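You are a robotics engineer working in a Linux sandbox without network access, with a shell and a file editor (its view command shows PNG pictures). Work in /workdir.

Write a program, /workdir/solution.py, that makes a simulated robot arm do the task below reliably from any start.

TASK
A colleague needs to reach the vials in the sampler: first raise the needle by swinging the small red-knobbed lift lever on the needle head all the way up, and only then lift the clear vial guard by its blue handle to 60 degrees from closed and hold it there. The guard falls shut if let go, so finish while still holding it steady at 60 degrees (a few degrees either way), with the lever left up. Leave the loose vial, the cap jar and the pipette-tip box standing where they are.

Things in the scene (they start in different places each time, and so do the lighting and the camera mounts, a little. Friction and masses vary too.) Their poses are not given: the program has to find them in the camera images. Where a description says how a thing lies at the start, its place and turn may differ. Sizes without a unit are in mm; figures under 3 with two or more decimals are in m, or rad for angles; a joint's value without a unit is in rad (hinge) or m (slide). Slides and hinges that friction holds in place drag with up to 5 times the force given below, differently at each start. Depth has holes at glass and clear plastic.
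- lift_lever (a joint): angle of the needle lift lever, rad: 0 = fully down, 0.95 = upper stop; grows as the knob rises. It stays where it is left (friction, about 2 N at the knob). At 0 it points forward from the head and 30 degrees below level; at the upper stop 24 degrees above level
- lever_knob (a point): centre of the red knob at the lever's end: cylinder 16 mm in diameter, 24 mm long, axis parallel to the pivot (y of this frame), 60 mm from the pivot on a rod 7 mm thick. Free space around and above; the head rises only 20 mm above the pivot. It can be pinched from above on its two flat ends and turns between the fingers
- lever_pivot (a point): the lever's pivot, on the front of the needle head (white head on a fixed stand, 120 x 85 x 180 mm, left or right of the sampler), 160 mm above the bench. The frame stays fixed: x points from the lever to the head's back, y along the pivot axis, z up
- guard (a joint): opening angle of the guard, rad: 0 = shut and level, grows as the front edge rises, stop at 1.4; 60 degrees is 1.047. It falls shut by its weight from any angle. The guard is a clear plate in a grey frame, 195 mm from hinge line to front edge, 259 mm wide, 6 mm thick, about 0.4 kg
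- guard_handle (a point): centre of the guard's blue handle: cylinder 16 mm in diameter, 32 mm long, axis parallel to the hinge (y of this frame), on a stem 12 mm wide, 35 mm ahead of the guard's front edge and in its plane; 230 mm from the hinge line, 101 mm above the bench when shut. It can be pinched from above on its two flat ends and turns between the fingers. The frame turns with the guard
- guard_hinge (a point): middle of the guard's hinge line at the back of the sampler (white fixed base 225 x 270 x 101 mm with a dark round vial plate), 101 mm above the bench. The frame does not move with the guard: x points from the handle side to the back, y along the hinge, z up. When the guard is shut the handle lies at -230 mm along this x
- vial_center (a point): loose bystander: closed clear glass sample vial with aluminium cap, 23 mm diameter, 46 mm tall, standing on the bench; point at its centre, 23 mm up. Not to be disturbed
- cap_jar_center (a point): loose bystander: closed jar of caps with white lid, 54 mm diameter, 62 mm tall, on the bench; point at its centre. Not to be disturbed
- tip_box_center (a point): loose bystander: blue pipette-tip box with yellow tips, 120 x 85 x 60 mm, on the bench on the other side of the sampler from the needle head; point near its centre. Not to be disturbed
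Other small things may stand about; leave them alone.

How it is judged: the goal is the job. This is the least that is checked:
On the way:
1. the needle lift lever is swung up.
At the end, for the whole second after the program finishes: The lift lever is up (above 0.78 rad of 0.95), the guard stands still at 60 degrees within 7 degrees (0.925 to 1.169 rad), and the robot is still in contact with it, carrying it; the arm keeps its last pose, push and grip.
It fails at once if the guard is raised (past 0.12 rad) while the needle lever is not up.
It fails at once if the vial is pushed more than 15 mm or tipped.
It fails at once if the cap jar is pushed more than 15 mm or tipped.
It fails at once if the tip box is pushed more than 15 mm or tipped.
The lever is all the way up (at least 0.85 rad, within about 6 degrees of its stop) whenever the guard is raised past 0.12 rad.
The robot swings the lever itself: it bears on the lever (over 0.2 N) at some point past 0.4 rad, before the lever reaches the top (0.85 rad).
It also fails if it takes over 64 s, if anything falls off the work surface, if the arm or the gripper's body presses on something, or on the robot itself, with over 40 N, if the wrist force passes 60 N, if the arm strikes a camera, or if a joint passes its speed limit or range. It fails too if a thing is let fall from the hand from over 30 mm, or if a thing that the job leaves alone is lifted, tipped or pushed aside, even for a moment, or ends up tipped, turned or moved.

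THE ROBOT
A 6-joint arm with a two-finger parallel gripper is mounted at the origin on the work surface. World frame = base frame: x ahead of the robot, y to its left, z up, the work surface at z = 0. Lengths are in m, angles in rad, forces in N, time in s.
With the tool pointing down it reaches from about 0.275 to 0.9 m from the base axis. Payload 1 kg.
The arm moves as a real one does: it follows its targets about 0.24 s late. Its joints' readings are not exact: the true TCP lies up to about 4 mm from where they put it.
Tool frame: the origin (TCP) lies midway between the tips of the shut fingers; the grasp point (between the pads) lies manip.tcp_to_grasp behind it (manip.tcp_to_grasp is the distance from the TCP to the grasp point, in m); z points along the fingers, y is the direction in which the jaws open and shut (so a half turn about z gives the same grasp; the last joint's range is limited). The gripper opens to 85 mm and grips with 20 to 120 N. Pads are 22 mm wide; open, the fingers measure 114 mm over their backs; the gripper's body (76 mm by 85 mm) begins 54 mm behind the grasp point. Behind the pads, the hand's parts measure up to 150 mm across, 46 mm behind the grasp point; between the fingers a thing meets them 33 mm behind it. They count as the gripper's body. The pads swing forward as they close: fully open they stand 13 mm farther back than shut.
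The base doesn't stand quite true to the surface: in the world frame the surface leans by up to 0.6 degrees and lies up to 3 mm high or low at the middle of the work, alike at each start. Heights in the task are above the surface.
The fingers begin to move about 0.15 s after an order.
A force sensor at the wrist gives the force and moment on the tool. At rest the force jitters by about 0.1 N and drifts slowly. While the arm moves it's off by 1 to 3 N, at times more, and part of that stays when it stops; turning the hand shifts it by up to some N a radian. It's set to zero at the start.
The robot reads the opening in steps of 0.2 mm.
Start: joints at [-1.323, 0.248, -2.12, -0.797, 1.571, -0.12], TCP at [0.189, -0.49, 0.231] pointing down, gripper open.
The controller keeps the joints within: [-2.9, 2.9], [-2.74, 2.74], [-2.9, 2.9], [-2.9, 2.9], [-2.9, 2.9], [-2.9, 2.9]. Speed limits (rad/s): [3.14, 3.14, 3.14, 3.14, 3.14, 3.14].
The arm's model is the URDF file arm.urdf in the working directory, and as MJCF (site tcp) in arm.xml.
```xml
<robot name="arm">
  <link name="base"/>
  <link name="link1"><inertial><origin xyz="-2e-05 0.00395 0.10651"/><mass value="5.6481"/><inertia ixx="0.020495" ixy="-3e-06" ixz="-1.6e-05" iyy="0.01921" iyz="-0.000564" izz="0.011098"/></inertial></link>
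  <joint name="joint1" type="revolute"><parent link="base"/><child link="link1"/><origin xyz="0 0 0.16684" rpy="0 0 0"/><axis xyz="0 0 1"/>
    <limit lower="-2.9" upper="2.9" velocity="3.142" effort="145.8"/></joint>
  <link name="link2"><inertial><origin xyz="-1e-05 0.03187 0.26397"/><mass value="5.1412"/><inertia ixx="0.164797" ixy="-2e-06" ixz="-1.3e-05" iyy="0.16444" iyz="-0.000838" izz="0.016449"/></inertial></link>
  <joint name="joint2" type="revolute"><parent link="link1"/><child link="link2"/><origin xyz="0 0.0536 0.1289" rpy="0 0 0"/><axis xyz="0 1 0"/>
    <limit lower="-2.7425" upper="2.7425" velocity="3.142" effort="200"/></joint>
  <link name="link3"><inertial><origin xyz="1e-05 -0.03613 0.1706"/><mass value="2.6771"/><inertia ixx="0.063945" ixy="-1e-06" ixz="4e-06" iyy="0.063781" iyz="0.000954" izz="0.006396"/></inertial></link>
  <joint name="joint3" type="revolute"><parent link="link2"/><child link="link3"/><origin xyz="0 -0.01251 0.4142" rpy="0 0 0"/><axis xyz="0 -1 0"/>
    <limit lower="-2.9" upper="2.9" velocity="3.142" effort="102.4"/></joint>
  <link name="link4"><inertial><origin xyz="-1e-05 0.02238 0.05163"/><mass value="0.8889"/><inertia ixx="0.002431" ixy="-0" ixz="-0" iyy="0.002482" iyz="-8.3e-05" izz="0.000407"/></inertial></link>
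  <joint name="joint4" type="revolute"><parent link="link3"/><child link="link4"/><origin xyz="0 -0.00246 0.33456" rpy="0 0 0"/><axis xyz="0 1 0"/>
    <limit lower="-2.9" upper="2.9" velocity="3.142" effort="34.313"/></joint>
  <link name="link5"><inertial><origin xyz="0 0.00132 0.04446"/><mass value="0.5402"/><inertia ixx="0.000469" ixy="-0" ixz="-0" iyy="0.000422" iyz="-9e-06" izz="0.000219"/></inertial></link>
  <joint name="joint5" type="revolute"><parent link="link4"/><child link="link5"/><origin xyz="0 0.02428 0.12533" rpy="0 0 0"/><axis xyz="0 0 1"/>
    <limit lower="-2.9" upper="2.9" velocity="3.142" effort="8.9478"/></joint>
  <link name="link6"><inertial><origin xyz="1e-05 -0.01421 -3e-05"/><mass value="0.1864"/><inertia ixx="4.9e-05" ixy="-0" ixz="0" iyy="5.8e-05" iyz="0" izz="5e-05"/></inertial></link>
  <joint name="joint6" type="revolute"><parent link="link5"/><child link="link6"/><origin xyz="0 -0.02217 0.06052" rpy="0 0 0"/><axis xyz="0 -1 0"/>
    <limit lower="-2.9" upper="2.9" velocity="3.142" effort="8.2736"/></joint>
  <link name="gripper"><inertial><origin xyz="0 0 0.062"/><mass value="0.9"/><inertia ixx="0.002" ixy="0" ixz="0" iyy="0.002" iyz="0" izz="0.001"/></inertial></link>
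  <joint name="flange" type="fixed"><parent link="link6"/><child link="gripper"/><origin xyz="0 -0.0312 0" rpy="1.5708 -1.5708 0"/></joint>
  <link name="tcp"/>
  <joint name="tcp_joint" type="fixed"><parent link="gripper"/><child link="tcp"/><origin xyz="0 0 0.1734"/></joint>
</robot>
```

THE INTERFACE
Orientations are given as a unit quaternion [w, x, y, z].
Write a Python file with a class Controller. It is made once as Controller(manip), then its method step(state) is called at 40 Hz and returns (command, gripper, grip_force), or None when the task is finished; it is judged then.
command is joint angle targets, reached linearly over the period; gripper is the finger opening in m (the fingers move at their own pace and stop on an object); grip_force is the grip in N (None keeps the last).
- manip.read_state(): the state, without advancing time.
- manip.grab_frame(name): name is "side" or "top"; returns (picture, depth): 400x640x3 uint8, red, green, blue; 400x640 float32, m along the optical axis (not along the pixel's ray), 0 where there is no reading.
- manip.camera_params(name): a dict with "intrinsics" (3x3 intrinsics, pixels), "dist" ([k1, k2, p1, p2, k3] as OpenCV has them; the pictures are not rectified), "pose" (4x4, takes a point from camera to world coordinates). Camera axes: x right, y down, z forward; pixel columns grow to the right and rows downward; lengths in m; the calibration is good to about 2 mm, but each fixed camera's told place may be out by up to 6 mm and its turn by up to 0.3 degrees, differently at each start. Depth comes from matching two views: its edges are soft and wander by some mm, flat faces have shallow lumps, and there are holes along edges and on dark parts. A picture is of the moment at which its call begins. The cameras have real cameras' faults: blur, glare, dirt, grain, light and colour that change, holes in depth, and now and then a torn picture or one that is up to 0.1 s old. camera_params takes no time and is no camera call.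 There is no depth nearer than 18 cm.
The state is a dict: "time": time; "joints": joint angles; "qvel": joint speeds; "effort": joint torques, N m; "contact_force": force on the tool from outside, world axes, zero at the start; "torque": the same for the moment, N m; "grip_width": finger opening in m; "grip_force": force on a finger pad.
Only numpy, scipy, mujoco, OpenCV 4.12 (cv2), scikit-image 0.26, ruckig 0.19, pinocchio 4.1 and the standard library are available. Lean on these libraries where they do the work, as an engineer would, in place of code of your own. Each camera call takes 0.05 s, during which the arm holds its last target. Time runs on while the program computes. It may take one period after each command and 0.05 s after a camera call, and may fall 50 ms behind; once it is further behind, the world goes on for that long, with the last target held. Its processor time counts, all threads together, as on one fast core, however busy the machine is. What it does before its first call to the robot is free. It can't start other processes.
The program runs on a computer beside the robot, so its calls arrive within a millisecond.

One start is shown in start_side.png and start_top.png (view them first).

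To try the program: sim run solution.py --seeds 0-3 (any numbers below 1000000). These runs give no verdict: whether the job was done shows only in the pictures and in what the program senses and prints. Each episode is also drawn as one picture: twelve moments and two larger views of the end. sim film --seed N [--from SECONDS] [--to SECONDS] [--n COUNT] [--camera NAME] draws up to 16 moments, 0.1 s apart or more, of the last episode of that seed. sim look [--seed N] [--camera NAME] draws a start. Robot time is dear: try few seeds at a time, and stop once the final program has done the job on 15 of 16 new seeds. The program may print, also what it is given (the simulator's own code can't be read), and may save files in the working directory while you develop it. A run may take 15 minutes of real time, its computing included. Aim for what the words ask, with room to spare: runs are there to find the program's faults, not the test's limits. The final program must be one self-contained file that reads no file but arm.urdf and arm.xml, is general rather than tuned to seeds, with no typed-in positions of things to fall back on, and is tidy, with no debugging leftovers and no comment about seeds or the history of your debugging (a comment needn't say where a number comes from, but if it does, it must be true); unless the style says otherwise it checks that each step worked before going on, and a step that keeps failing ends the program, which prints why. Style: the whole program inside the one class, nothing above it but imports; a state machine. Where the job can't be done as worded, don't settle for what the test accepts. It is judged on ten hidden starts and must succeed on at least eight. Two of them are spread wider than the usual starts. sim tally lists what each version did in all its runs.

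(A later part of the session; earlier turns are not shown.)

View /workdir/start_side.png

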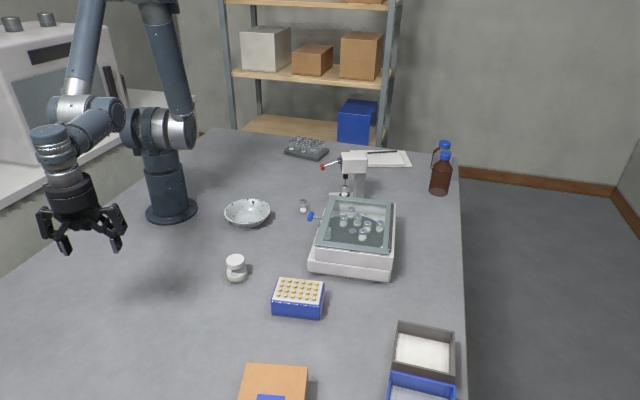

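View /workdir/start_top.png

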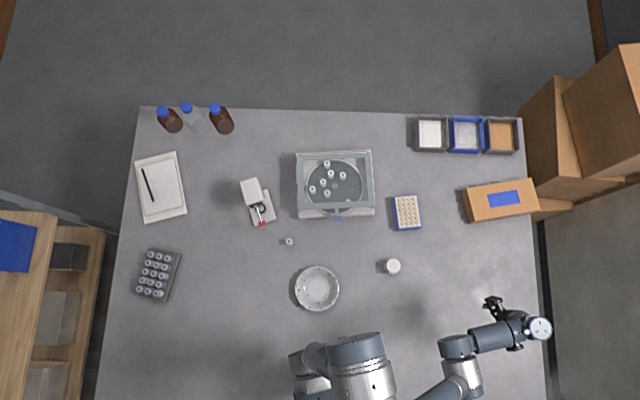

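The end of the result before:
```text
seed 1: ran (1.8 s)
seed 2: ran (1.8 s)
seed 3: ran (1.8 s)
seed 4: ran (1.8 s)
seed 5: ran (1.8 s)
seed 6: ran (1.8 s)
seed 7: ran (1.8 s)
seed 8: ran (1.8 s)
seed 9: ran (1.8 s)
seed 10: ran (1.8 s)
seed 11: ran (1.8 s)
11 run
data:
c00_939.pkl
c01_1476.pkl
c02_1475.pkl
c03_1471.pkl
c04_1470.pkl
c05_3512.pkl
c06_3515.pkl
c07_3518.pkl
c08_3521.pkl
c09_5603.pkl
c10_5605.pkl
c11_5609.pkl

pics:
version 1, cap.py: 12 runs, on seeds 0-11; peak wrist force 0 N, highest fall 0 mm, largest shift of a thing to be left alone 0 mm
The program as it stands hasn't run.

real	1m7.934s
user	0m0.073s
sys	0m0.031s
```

```bash
cd /workdir; cat > v.py <<'E'
import pickle,glob,cv2,numpy as np
D=[pickle.load(open(f,'rb')) for f in sorted(glob.glob('data/c*.pkl'))]
T=[cv2.resize(d['top']['f'][0][0][80:330,170:490],None,fx=2,fy=2,interpolation=cv2.INTER_CUBIC) for d in D]
S=[cv2.resize(d['side']['f'][0][0][100:350,170:490],None,fx=2,fy=2,interpolation=cv2.INTER_CUBIC) for d in D]
for n,A in (('T',T),('S',S)):
    cv2.imwrite(f'{n}.png',np.vstack([np.hstack(A[i:i+3]) for i in range(0,12,3)])[...,::-1])
for d in D: print(d['top']['p']['pose'][:3,3], d['side']['p']['pose'][:3,3])
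E
python3 v.py
```

View /workdir/T.png

View /workdir/S.png

```text
[ 0.26590166 -0.00908342  1.35935892] [ 0.78918731 -0.94277045  0.72179338]
[ 0.25015726 -0.01124341  1.38220362] [ 0.80382427 -0.95648452  0.75149613]
[0.27297718 0.0015427  1.38664708] [ 0.76873728 -0.91891908  0.72267117]
[0.25890213 0.01753627 1.3880826 ] [ 0.78561897 -0.92517106  0.75957153]
[2.47604462e-01 1.08786983e-03 1.38119171e+00] [ 0.78846531 -0.92816153  0.73734613]
[0.25932809 0.01237118 1.37093868] [ 0.77081049 -0.93072968  0.74140107]
[ 0.28621236 -0.01358875  1.37305874] [ 0.78943588 -0.94077379  0.73531674]
[ 0.24662232 -0.00770184  1.3639216 ] [ 0.77156233 -0.9464893   0.74158378]
[0.27890416 0.00955602 1.3774578 ] [ 0.80286052 -0.94056779  0.76120426]
[2.58877273e-01 6.95714367e-04 1.38517935e+00] [ 0.80240244 -0.92632551  0.74446683]
[ 0.28540974 -0.00647663  1.38948324] [ 0.80421957 -0.92259565  0.75939432]
[ 0.25549923 -0.00677357  1.39102887] [ 0.7961237  -0.94501464  0.76430735]
```

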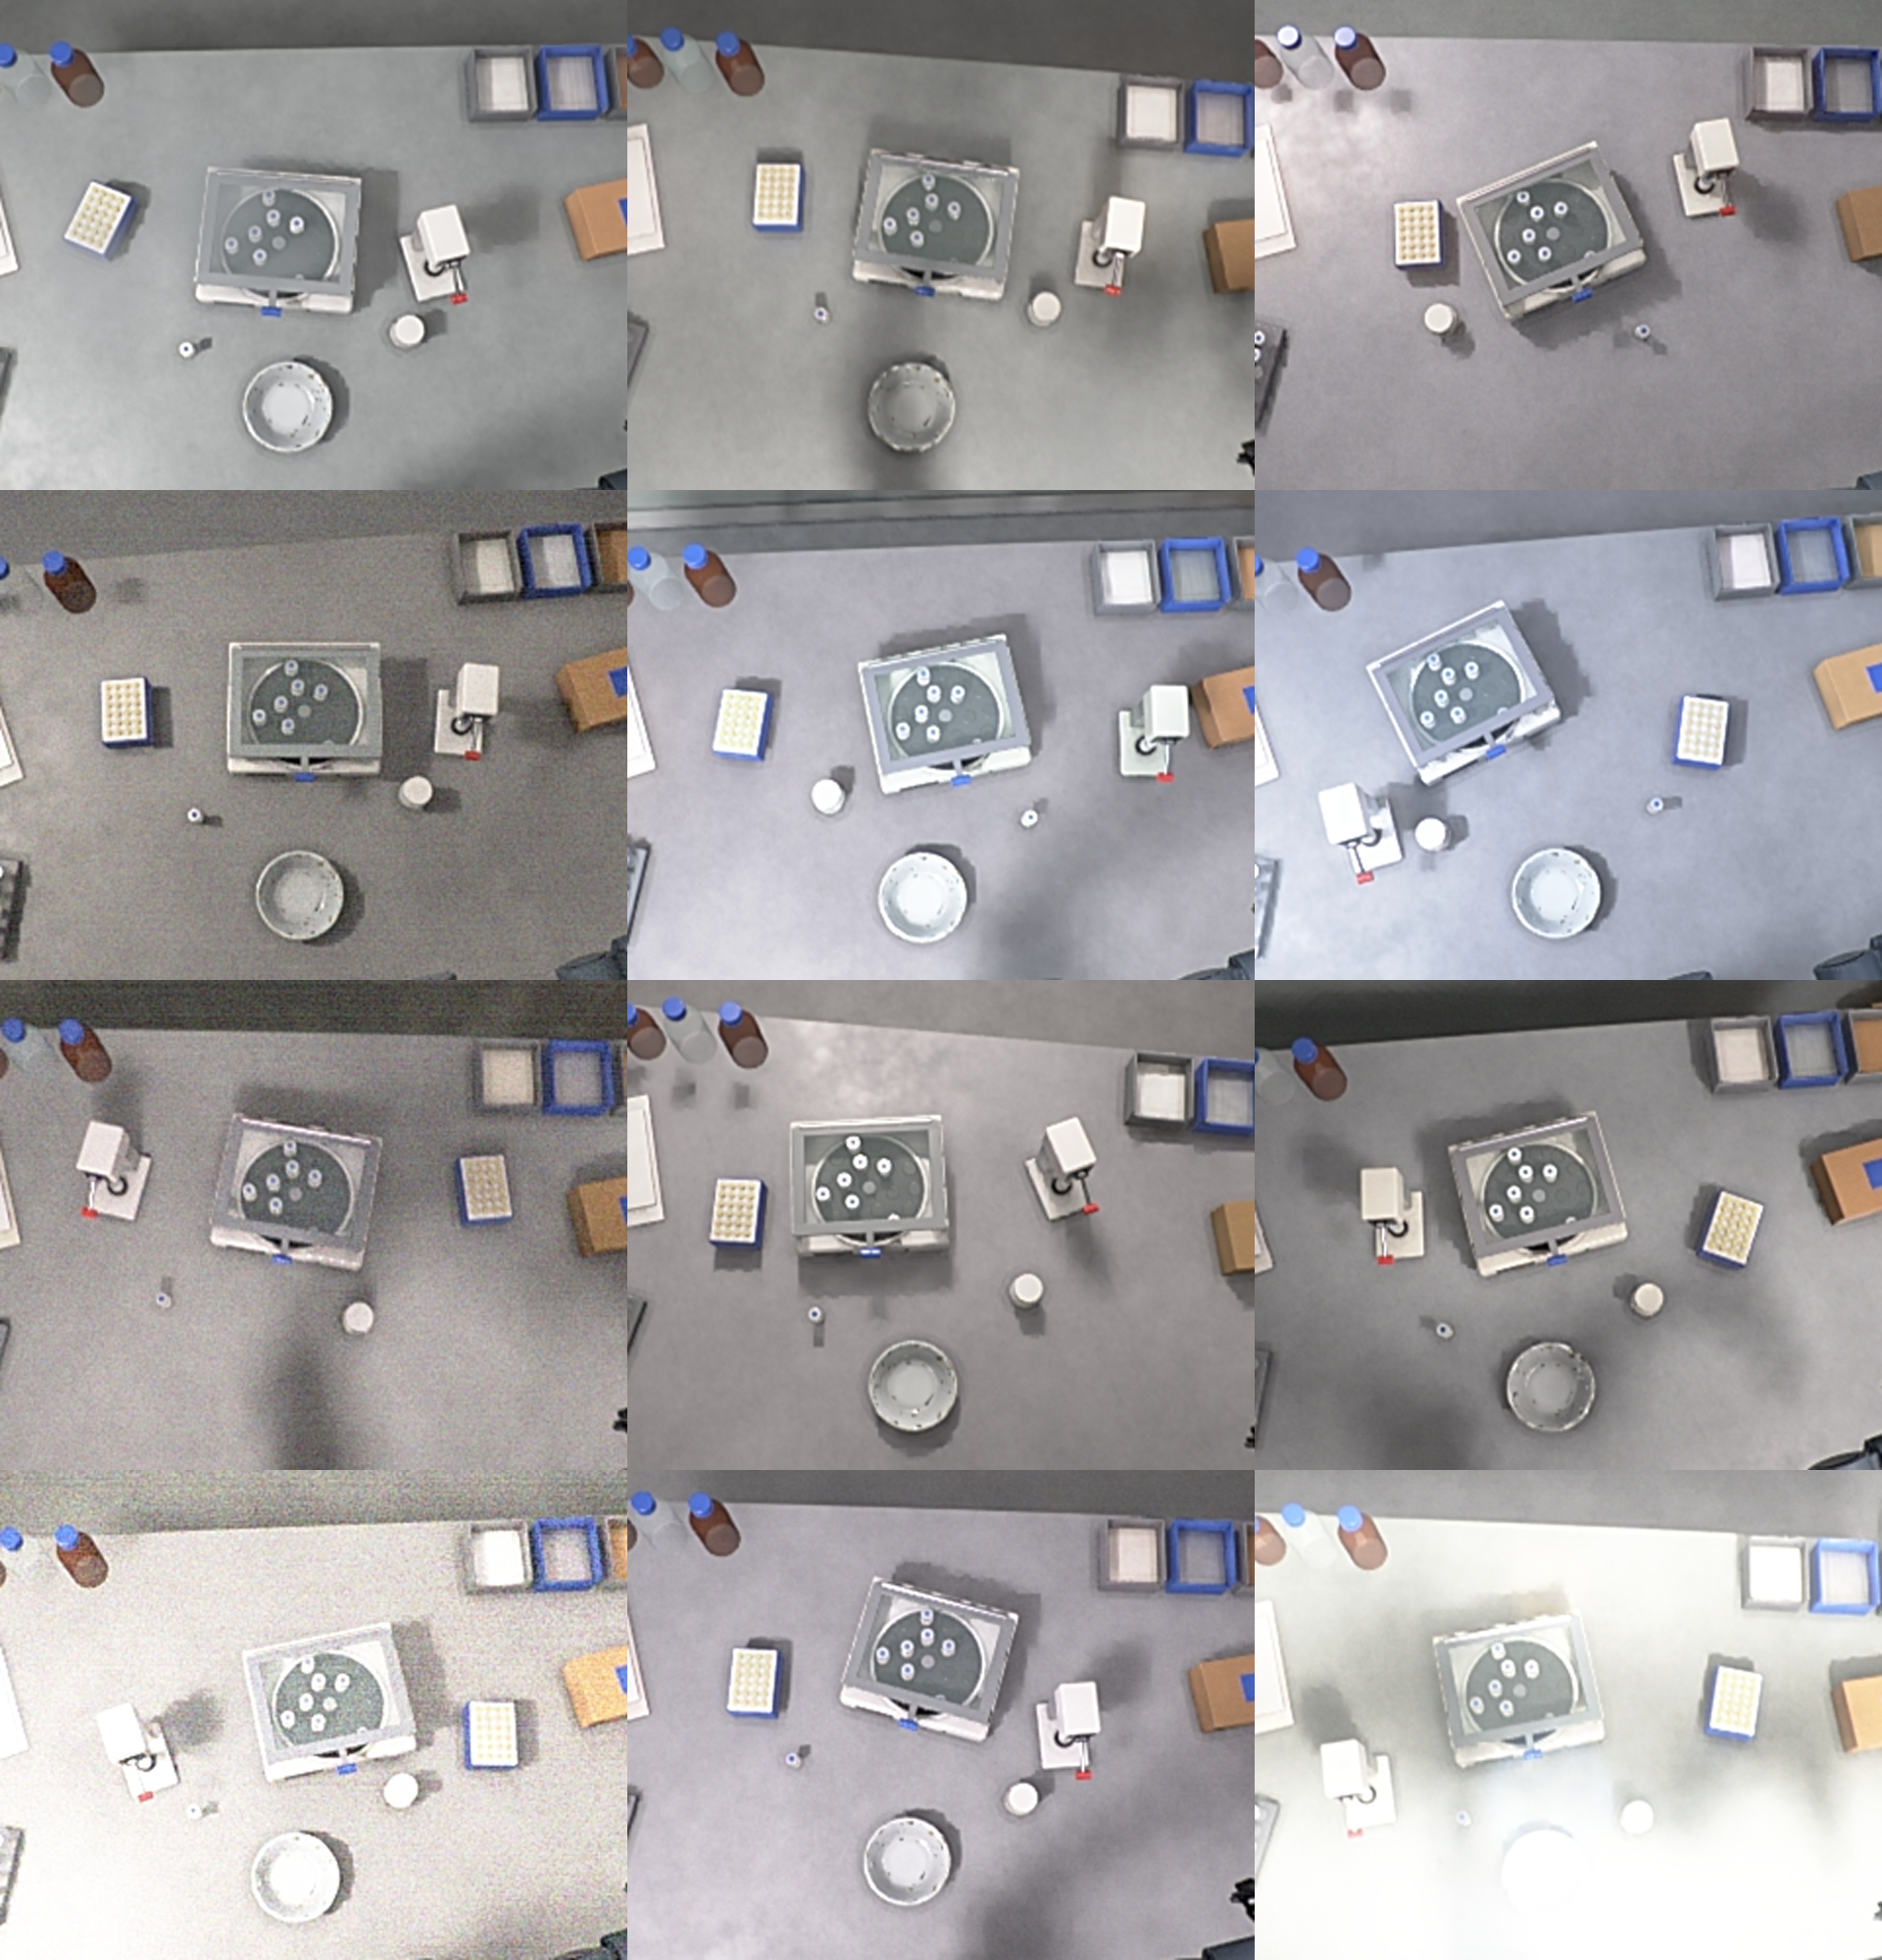

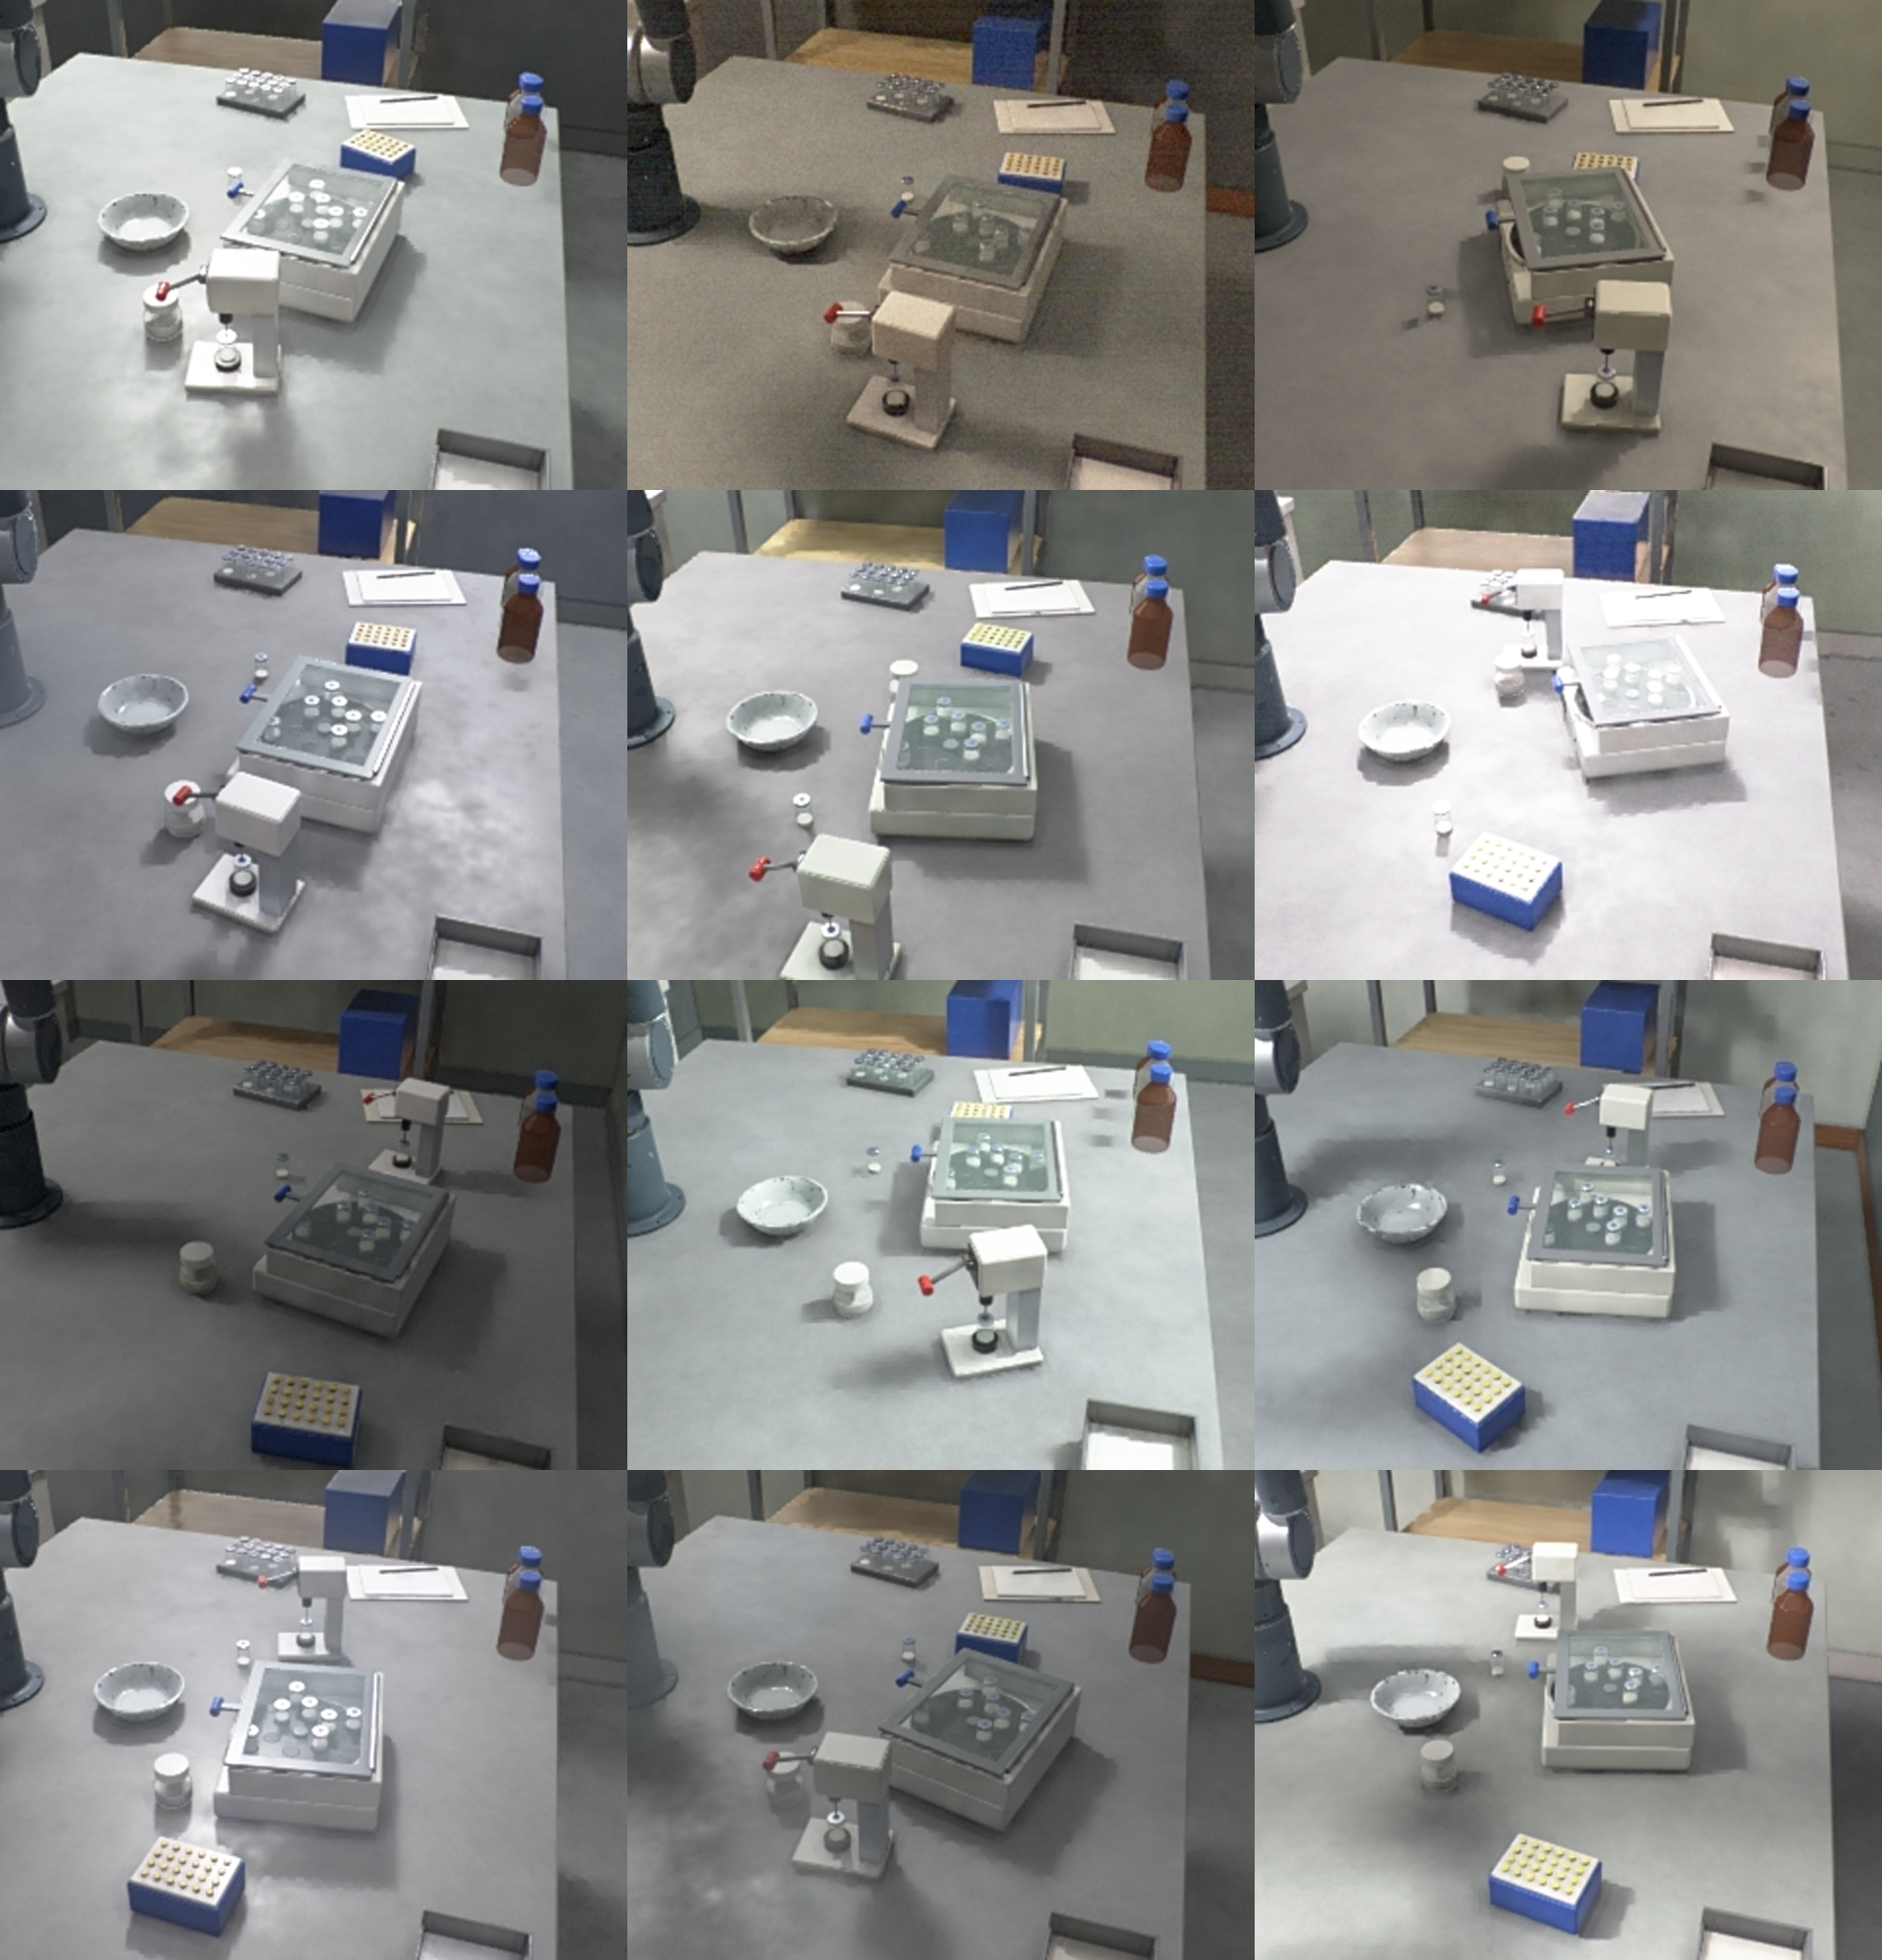

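```bash
cd /workdir; cat > v2.py <<'E'
import pickle,glob,cv2,numpy as np
D=[pickle.load(open(f,'rb')) for f in sorted(glob.glob('data/c*.pkl'))]
def cloud(c):
    p=c['p'];u,v=np.meshgrid(np.arange(640.),np.arange(400.))
    r=cv2.undistortPoints(np.stack([u,v],-1).reshape(-1,1,2),p['intrinsics'],p['dist']).reshape(400,640,2)
    r=np.dstack([r,np.ones((400,640))])
    ds=np.stack([f[1] for f in c['f']]);ds[ds==0]=np.nan
    d=np.nanmedian(ds,0)
    return (r*d[...,None])@p['pose'][:3,:3].T+p['pose'][:3,3]
if __name__=='__main__':
  for cam,sl in (('top',np.s_[110:290,200:470]),('side',np.s_[130:310,200:470])):
    A=[]
    for d in D:
        P=cloud(d[cam]);z=P[...,2][sl]
        im=cv2.applyColorMap(np.clip(np.nan_to_num(z+.01)/.2*255,0,255).astype('u1'),cv2.COLORMAP_TURBO);im[np.isnan(z)]=0
        A.append(cv2.resize(im,None,fx=2.4,fy=2.4,interpolation=0))
    cv2.imwrite(f'{cam}_z.png',np.vstack([np.hstack(A[i:i+3]) for i in range(0,12,3)]))
E
python3 v2.py 2>/dev/null
```

View /workdir/top_z.png

View /workdir/side_z.png

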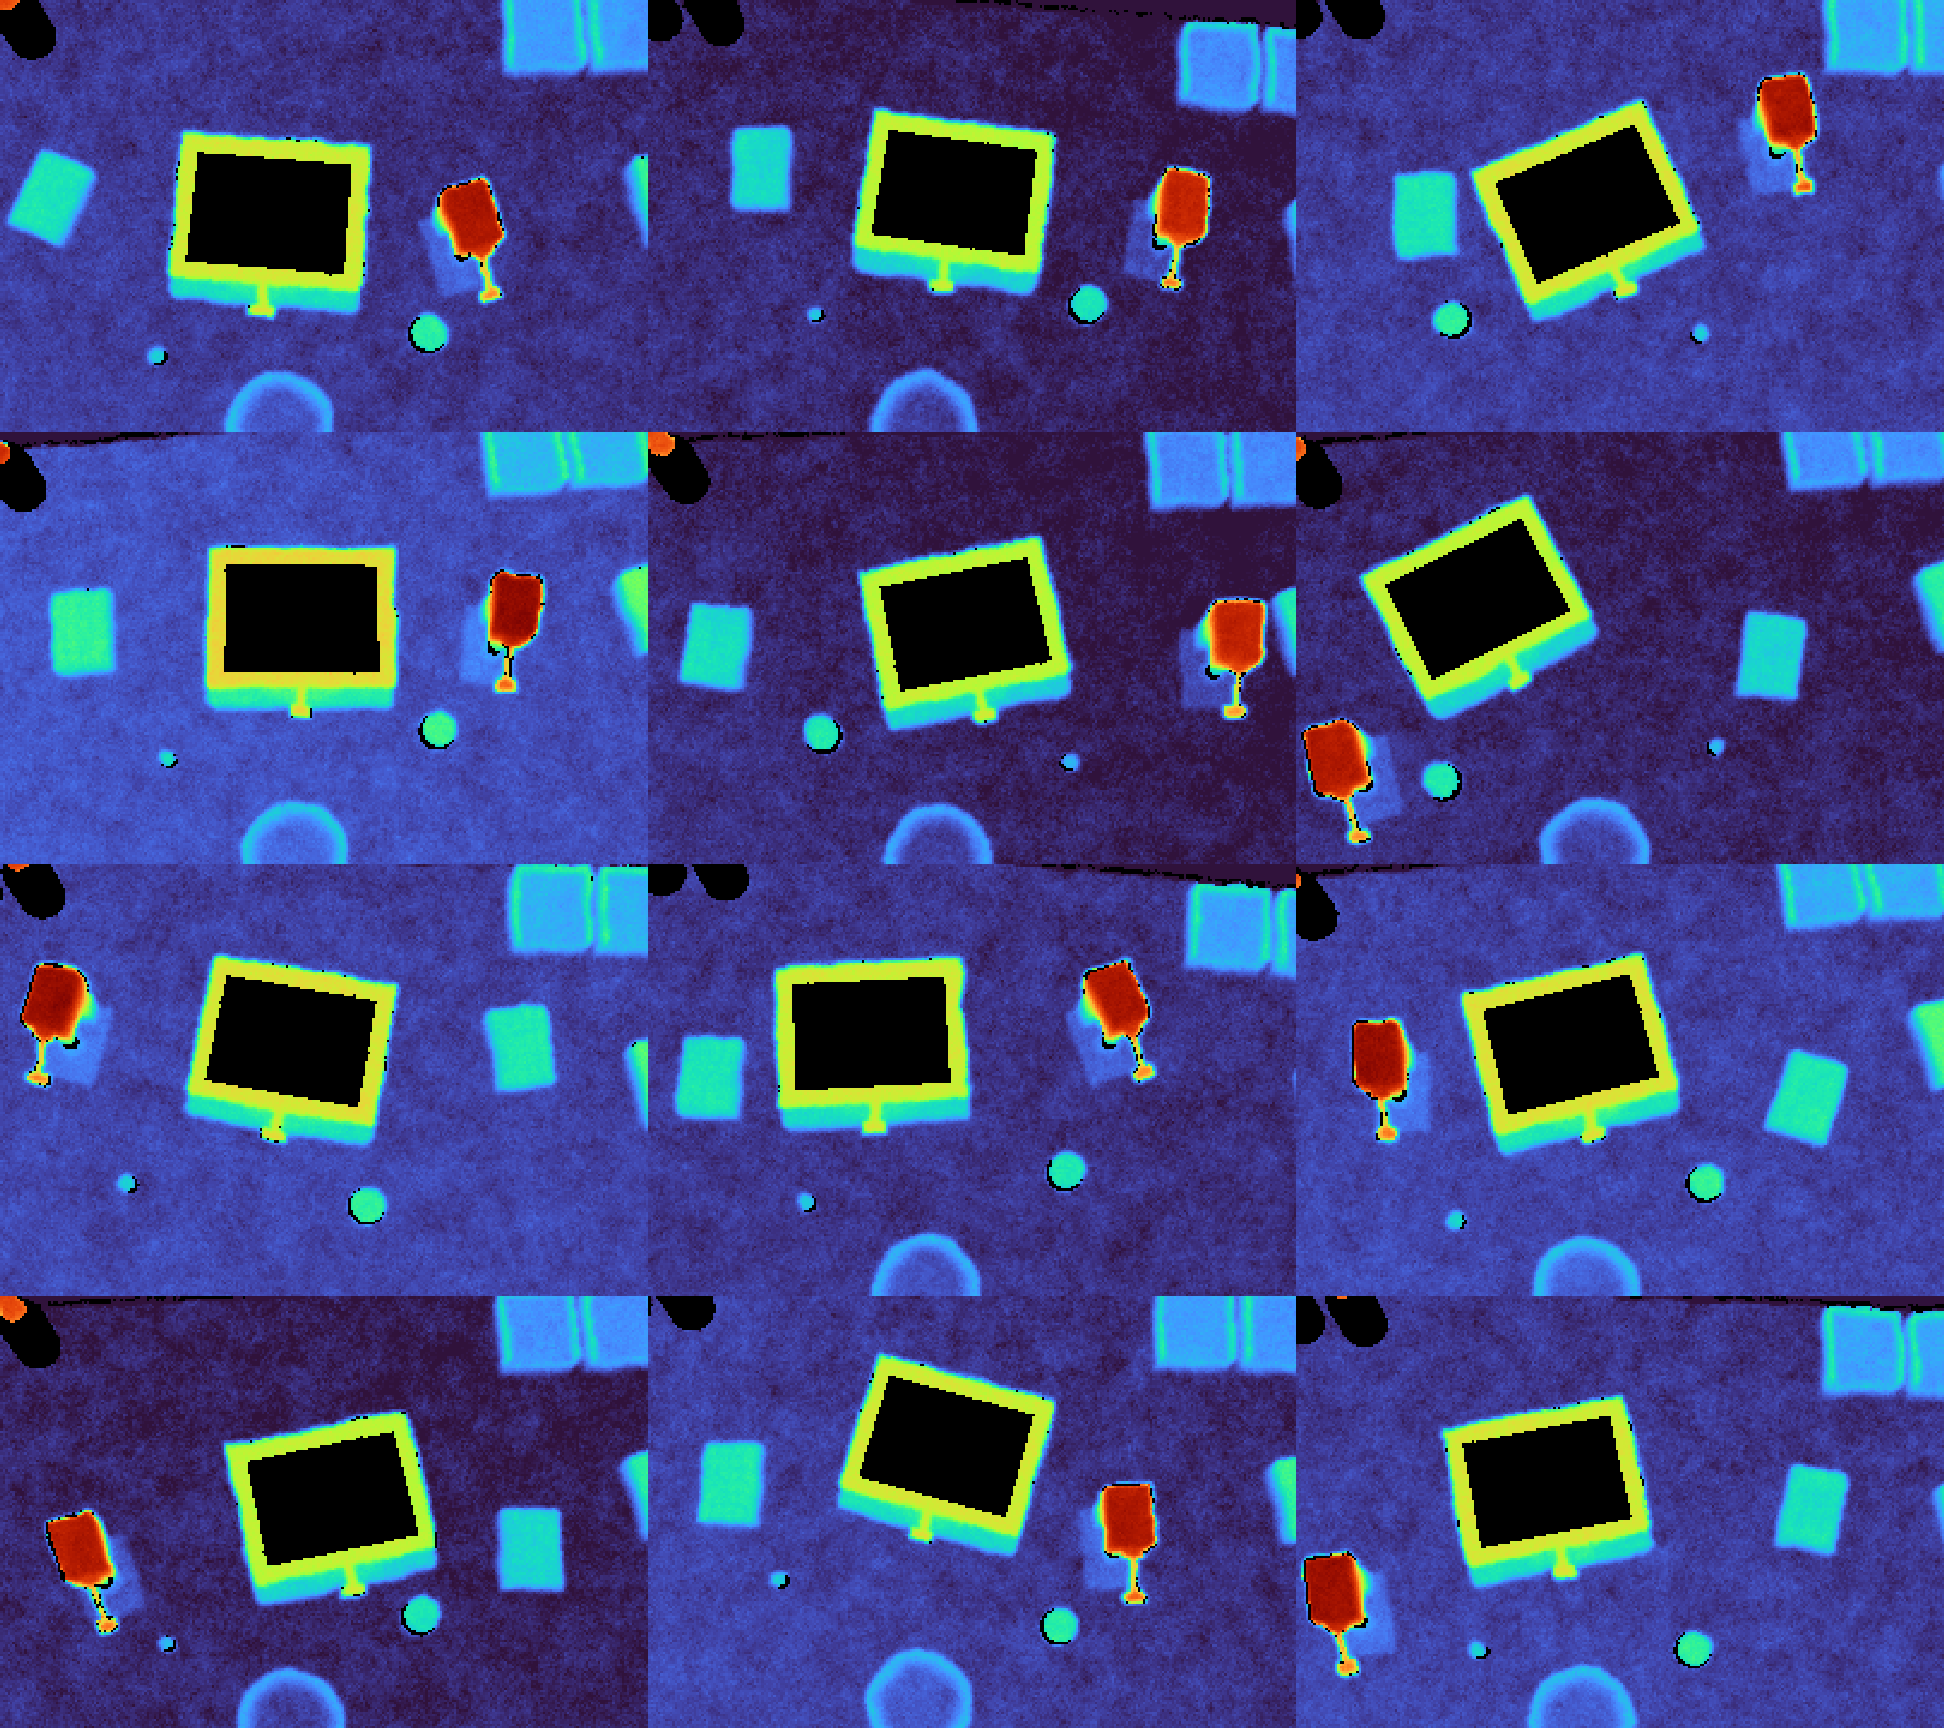

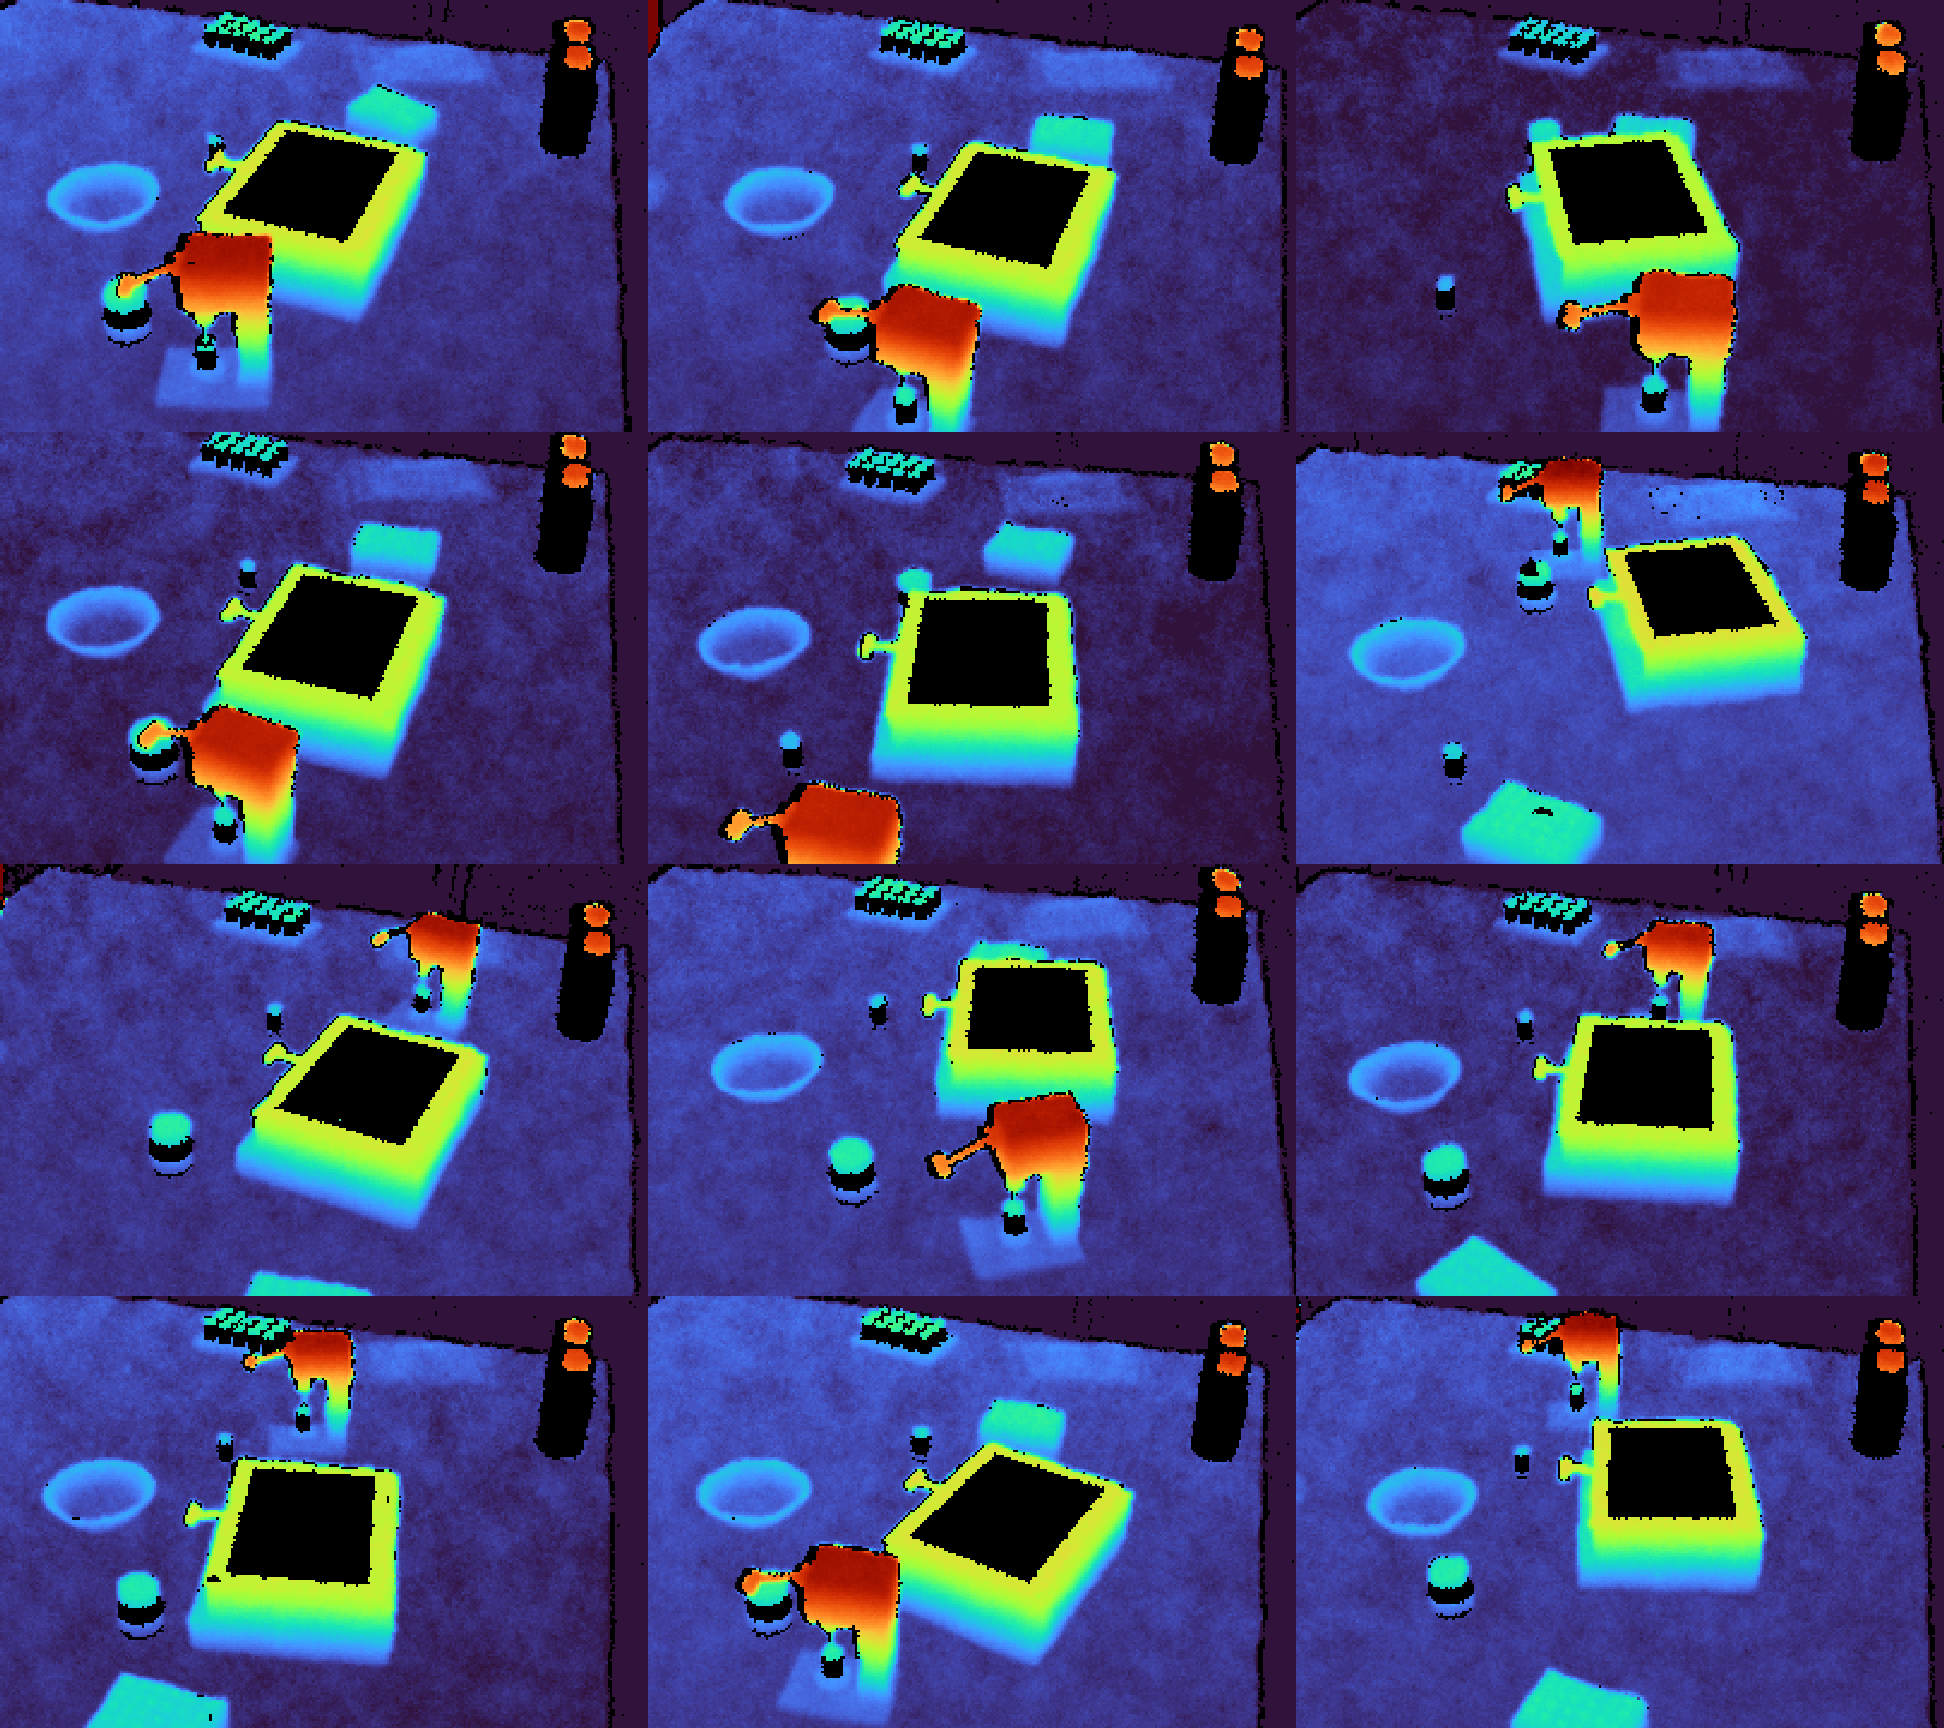

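```bash
cd /workdir; cat > p.py <<'E'
import pickle,glob,cv2,numpy as np,warnings
from scipy import ndimage as ni
warnings.simplefilter('ignore')
np.set_printoptions(precision=1,suppress=True,linewidth=200)
D=[pickle.load(open(f,'rb')) for f in sorted(glob.glob('data/c*.pkl'))]
def view(c):
    p=c['p'];u,v=np.meshgrid(np.arange(640.),np.arange(400.))
    r=cv2.undistortPoints(np.stack([u,v],-1).reshape(-1,1,2),p['intrinsics'],p['dist']).reshape(400,640,2)
    r=np.dstack([r,np.ones((400,640))])@p['pose'][:3,:3].T;o=p['pose'][:3,3]
    ds=np.stack([f[1] for f in c['f']]);d=np.median(ds,0)
    P=o+r*d[...,None];ok=d>0
    m=ok&(abs(P[...,2])<.03)&(P[...,0]>.25)&(P[...,0]<.85)&(abs(P[...,1])<.5)
    Q=P[m];A=np.c_[Q[:,:2]-[.55,0],np.ones(len(Q))];k=np.ones(len(Q),bool)
    for t in (.012,.008,.006,.005):
        pl=np.linalg.lstsq(A[k],Q[k,2],rcond=None)[0];k=abs(A@pl-Q[:,2])<t
    n=np.array([-pl[0],-pl[1],1]);c0=pl[2]-.55*pl[0]
    h=np.where(ok,P@n-c0,np.nan)
    at=lambda rr,H:o+rr*((H+c0-o@n)/(rr@n))[...,None]
    return dict(r=r,o=o,P=P,h=h,ok=ok,pl=pl,at=at,im=np.median([f[0] for f in c['f']],0))
for i,d in enumerate(D):
  print('--',i)
  for cam in('top','side'):
    V=view(d[cam]);s=f"{cam:4} pl {V['pl']*1000}"
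    L,n=ni.label(ni.binary_opening(~V['ok'],iterations=2))
    for j in range(1,n+1):
        m=L==j
        if m.sum()<1000:continue
        rim=ni.binary_dilation(m,iterations=3)&~m
        hh=np.nanmedian(V['h'][rim])
        if not .08<hh<.12:continue
        X=V['at'](V['r'][m],.104)[:,:2]
        (cx,cy),(a,b),an=cv2.minAreaRect((X*1000).astype('f4'))
        if a>b:a,b,an=b,a,an+90
        an=(an+90)%180-90;c=np.array([cx,cy]);e=np.array([np.cos(np.radians(an)),np.sin(np.radians(an))])
        s+=f" win {c} {a:.0f}x{b:.0f} {an:.1f} h{hh*1000:.0f}"
        X=V['at'](V['r'],.101)[...,:2]*1000;im=V['im']
        w=(im[...,2]-im[...,0])*(np.linalg.norm(X-(c-130*e),axis=-1)<25);w=np.clip(w-w.max()*.5,0,None)
        H=(X*w[...,None])[w>0].sum(0)/w.sum();s+=f" hd {np.array([(H-c)@e,(H-c)@[-e[1],e[0]]])} "
    L,n=ni.label(ni.binary_opening((V['h']>.17)&(V['h']<.195)))
    for j in range(1,n+1):
        m=L==j
        if m.sum()<100:continue
        X=V['P'][m][:,:2]*1000
        (cx,cy),(a,b),an=cv2.minAreaRect(X.astype('f4'))
        if a<b:a,b,an=b,a,an+90
        if not(55<a<110 and 35<b<80 and cx>250):continue
        an=(an+90)%180-90;c=np.array([cx,cy])
        s+=f" head {c} {X.mean(0)-c} {a:.0f}x{b:.0f} {an:.1f} h{np.median(V['h'][m])*1000:.0f}"
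        X=V['at'](V['r'],.133)[...,:2]*1000;im=V['im']
        w=(im[...,0]-im[...,1])*(np.linalg.norm(X-c,axis=-1)<130);mx=w.max();w=np.clip(w-mx*.5,0,None)
        H=(X*w[...,None])[w>0].sum(0)/w.sum();s+=f" kn {H} d{np.linalg.norm(H-c):.1f} a{np.degrees(np.arctan2(*(c-H)[::-1])):.1f} h{np.nanmedian(V['h'][w>0])*1000:.0f} mx{mx}"
    print(s)
E
python3 p.py
```

```text
-- 0
top  pl [-5.1  5.6  0.2] win [564.4  32.7] 161x220 -6.2 h104 hd [-135.7    0.5]  head [ 536.  -232.3] [-0.   0.9] 85x58 15.5 h179 kn [ 439.3 -256.5] d99.7 a14.0 h125 mx122.0
side pl [-9.5  6.9  1.2] win [559.8  28.6] 160x225 -6.0 h103 hd [-136.     3.8]  head [ 534.6 -241. ] [ 3.7 -5.4] 85x59 16.3 h179 kn [ 437.3 -262.3] d99.6 a12.4 h135 mx79.0
-- 1
top  pl [-5.5  5.5 -5.4] win [596.8   8.2] 160x220 -4.0 h104 hd [-134.8    0.4]  head [ 586.  -300.6] [-2.2  1.8] 84x55 -3.8 h178 kn [ 482.4 -293. ] d103.8 a-4.2 h136 mx116.0
side pl [-8.3  5.6 -0.9] win [595.9   2.6] 161x225 -3.5 h104 hd [-136.6    3.5]  head [ 587.9 -306. ] [ 4.  -8.4] 87x63 -4.3 h179 kn [ 474.5 -284.5] d115.4 a-10.7 h148 mx90.0
-- 2
top  pl [-4.6  0.7  1.2] win [557.3  31.8] 161x218 24.9 h105 hd [-133.9   -0.6]  head [ 678.4 -240.2] [-0.8  1.9] 84x59 11.0 h178 kn [ 580.  -265.5] d101.6 a14.4 h135 mx113.0
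side pl [-3.7 -1.  -7.4] win [559.1  37.6] 161x226 24.7 h104 hd [-133.5    7.1]  head [ 681.3 -235.3] [ 1.5 -8.9] 87x67 11.2 h178 kn [ 573.5 -240.3] d107.9 a2.7 h148 mx93.0
-- 3
top  pl [-2.2  4.2  7.4] win [602.9 -15.1] 161x221 -5.1 h105 hd [-134.     0.2]  head [ 573.7 -300.8] [-0.3  1.6] 86x57 -13.8 h179 kn [ 475.  -282.8] d100.3 a-10.4 h132 mx107.0
side pl [-0.8  5.9 -4.4] win [605.1  -7.3] 162x225 -5.2 h103 hd [-136.5    5.2]  head [ 577.8 -293.6] [  3.7 -10.3] 90x67 -12.9 h180 kn [ 472.8 -268.5] d108.0 a-13.4 h140 mx85.0
-- 4
top  pl [-6.8  8.1 -5.6] win [589.1 -20.2] 162x221 10.5 h105 hd [-135.2    2.7]  head [ 543.9 -382.3] [-0.9 -0.1] 84x61 -9.8 h180 kn [ 441.8 -379.2] d102.2 a-1.7 h133 mx131.0
side pl [-6.2  3.8 -5.4] win [596.2 -27.4] 161x225 9.7 h104 hd [-135.8    5. ]  head [ 552.7 -392.8] [ 3.6 -8.3] 88x64 -4.7 h180 kn [ 446.6 -385.2] d106.4 a-4.1 h139 mx103.0
-- 5
top  pl [-5.7  4.4 -4.7] win [638.4 154.2] 159x217 22.1 h105 hd [-135.   -1.]  head [420.8 343.5] [-0.8 -1.7] 85x60 12.7 h179 kn [321.9 324.8] d100.7 a10.7 h130 mx106.0
side pl [-2.6  6.9  4.6] win [635.2 148. ] 160x226 22.5 h103 hd [-134.5   -4. ]  head [419.9 324.7] [ 4.8 -4.8] 77x46 19.2 h178 kn [319.7 320.2] d100.3 a2.6 h135 mx77.0
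-- 6
top  pl [-3.8  1.6  3.9] win [617.5   4.8] 161x220 -9.0 h104 hd [-134.9    1.2]  head [650.9 324.1] [-1.8 -1.9] 83x59 -9.2 h179 kn [550.1 346.6] d103.2 a-12.6 h124 mx144.0
side pl [-0.3  3.5 -0. ] win [625.1   8.4] 159x224 -9.2 h103 hd [-137.6    7.5]  head [661.2 325.3] [-0.7 -9.5] 81x66 -20.2 h178 kn [558.3 347.6] d105.3 a-12.2 h128 mx50.0
-- 7
top  pl [-0.9  2.8 -0.7] win [614.3 133. ] 161x221 8.4 h104 hd [-134.7   -1.7]  head [ 677.5 -200. ] [-2.3  2.6] 87x54 28.9 h180 kn [ 587.  -245.7] d101.4 a26.8 h131 mx127.0
side pl [-5.2  4.9  1. ] win [611.7 132. ] 161x226 8.6 h103 hd [-133.9    7.2]  head [ 673.7 -205. ] [ -7.4 -14.9] 78x54 26.9 h179 kn [ 582.3 -241. ] d98.2 a21.4 h138 mx132.0
-- 8
top  pl [-4.7  1.9  3.4] win [610.1  13.1] 161x219 10.0 h104 hd [-134.9    0.8]  head [597.3 267.1] [-2.2 -1. ] 86x60 -1.5 h179 kn [495.7 269.8] d101.6 a-1.5 h129 mx123.0
side pl [-7.4  1.9 -3.4] win [610.9  15.1] 161x226 10.0 h103 hd [-136.     2.2]  head [600.3 270.5] [  2.6 -15.1] 86x70 -0.9 h178 kn [495.8 267. ] d104.6 a1.9 h130 mx105.0
-- 9
top  pl [-4.8  3.2 -5.1] win [587.6 -46.9] 161x221 9.1 h105 hd [-135.3   -1.7]  head [517.8 295.8] [-1.1 -2.3] 86x60 16.7 h180 kn [417.8 264.4] d104.8 a17.4 h140 mx108.0
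side pl [-7.1  8.6 -2.1] win [574.8 -44. ] 161x230 10.1 h104 hd [-135.7    3.9]  head [501.4 293.1] [  3.1 -11.1] 84x65 18.7 h177 kn [395.3 285. ] d106.5 a4.4 h140 mx55.0
-- 10
top  pl [-6.   7.4  0.8] win [631.9  -4.1] 161x218 -14.0 h104 hd [-134.7    0.8]  head [ 522.7 -248. ] [-1.8  1.8] 82x57 5.8 h178 kn [ 419.1 -261.6] d104.5 a7.5 h138 mx131.0
side pl [-6.9  7.7  2.7] win [628.7  -1.7] 160x223 -13.9 h104 hd [-137.7    5.3]  head [ 520.  -246.4] [ 4.2 -8.9] 87x65 7.5 h179 kn [ 407.4 -242.7] d112.7 a-1.9 h146 mx48.0
-- 11
top  pl [-8.2  2.4  1.9] win [593.9  87.3] 160x219 14.8 h104 hd [-133.5    0.7]  head [413.1 354.1] [-0.6 -1.7] 89x59 13.0 h178 kn [313.4 333.4] d101.8 a11.7 h125 mx78.0
side pl [-4.7  5.7  1.1] win [601.7  88.7] 162x223 15.2 h104 hd [-136.4    6.9]  head [417.8 349.2] [ 2.2 -7. ] 79x52 12.0 h179 kn [318.8 335.2] d99.9 a8.1 h133 mx82.0
```

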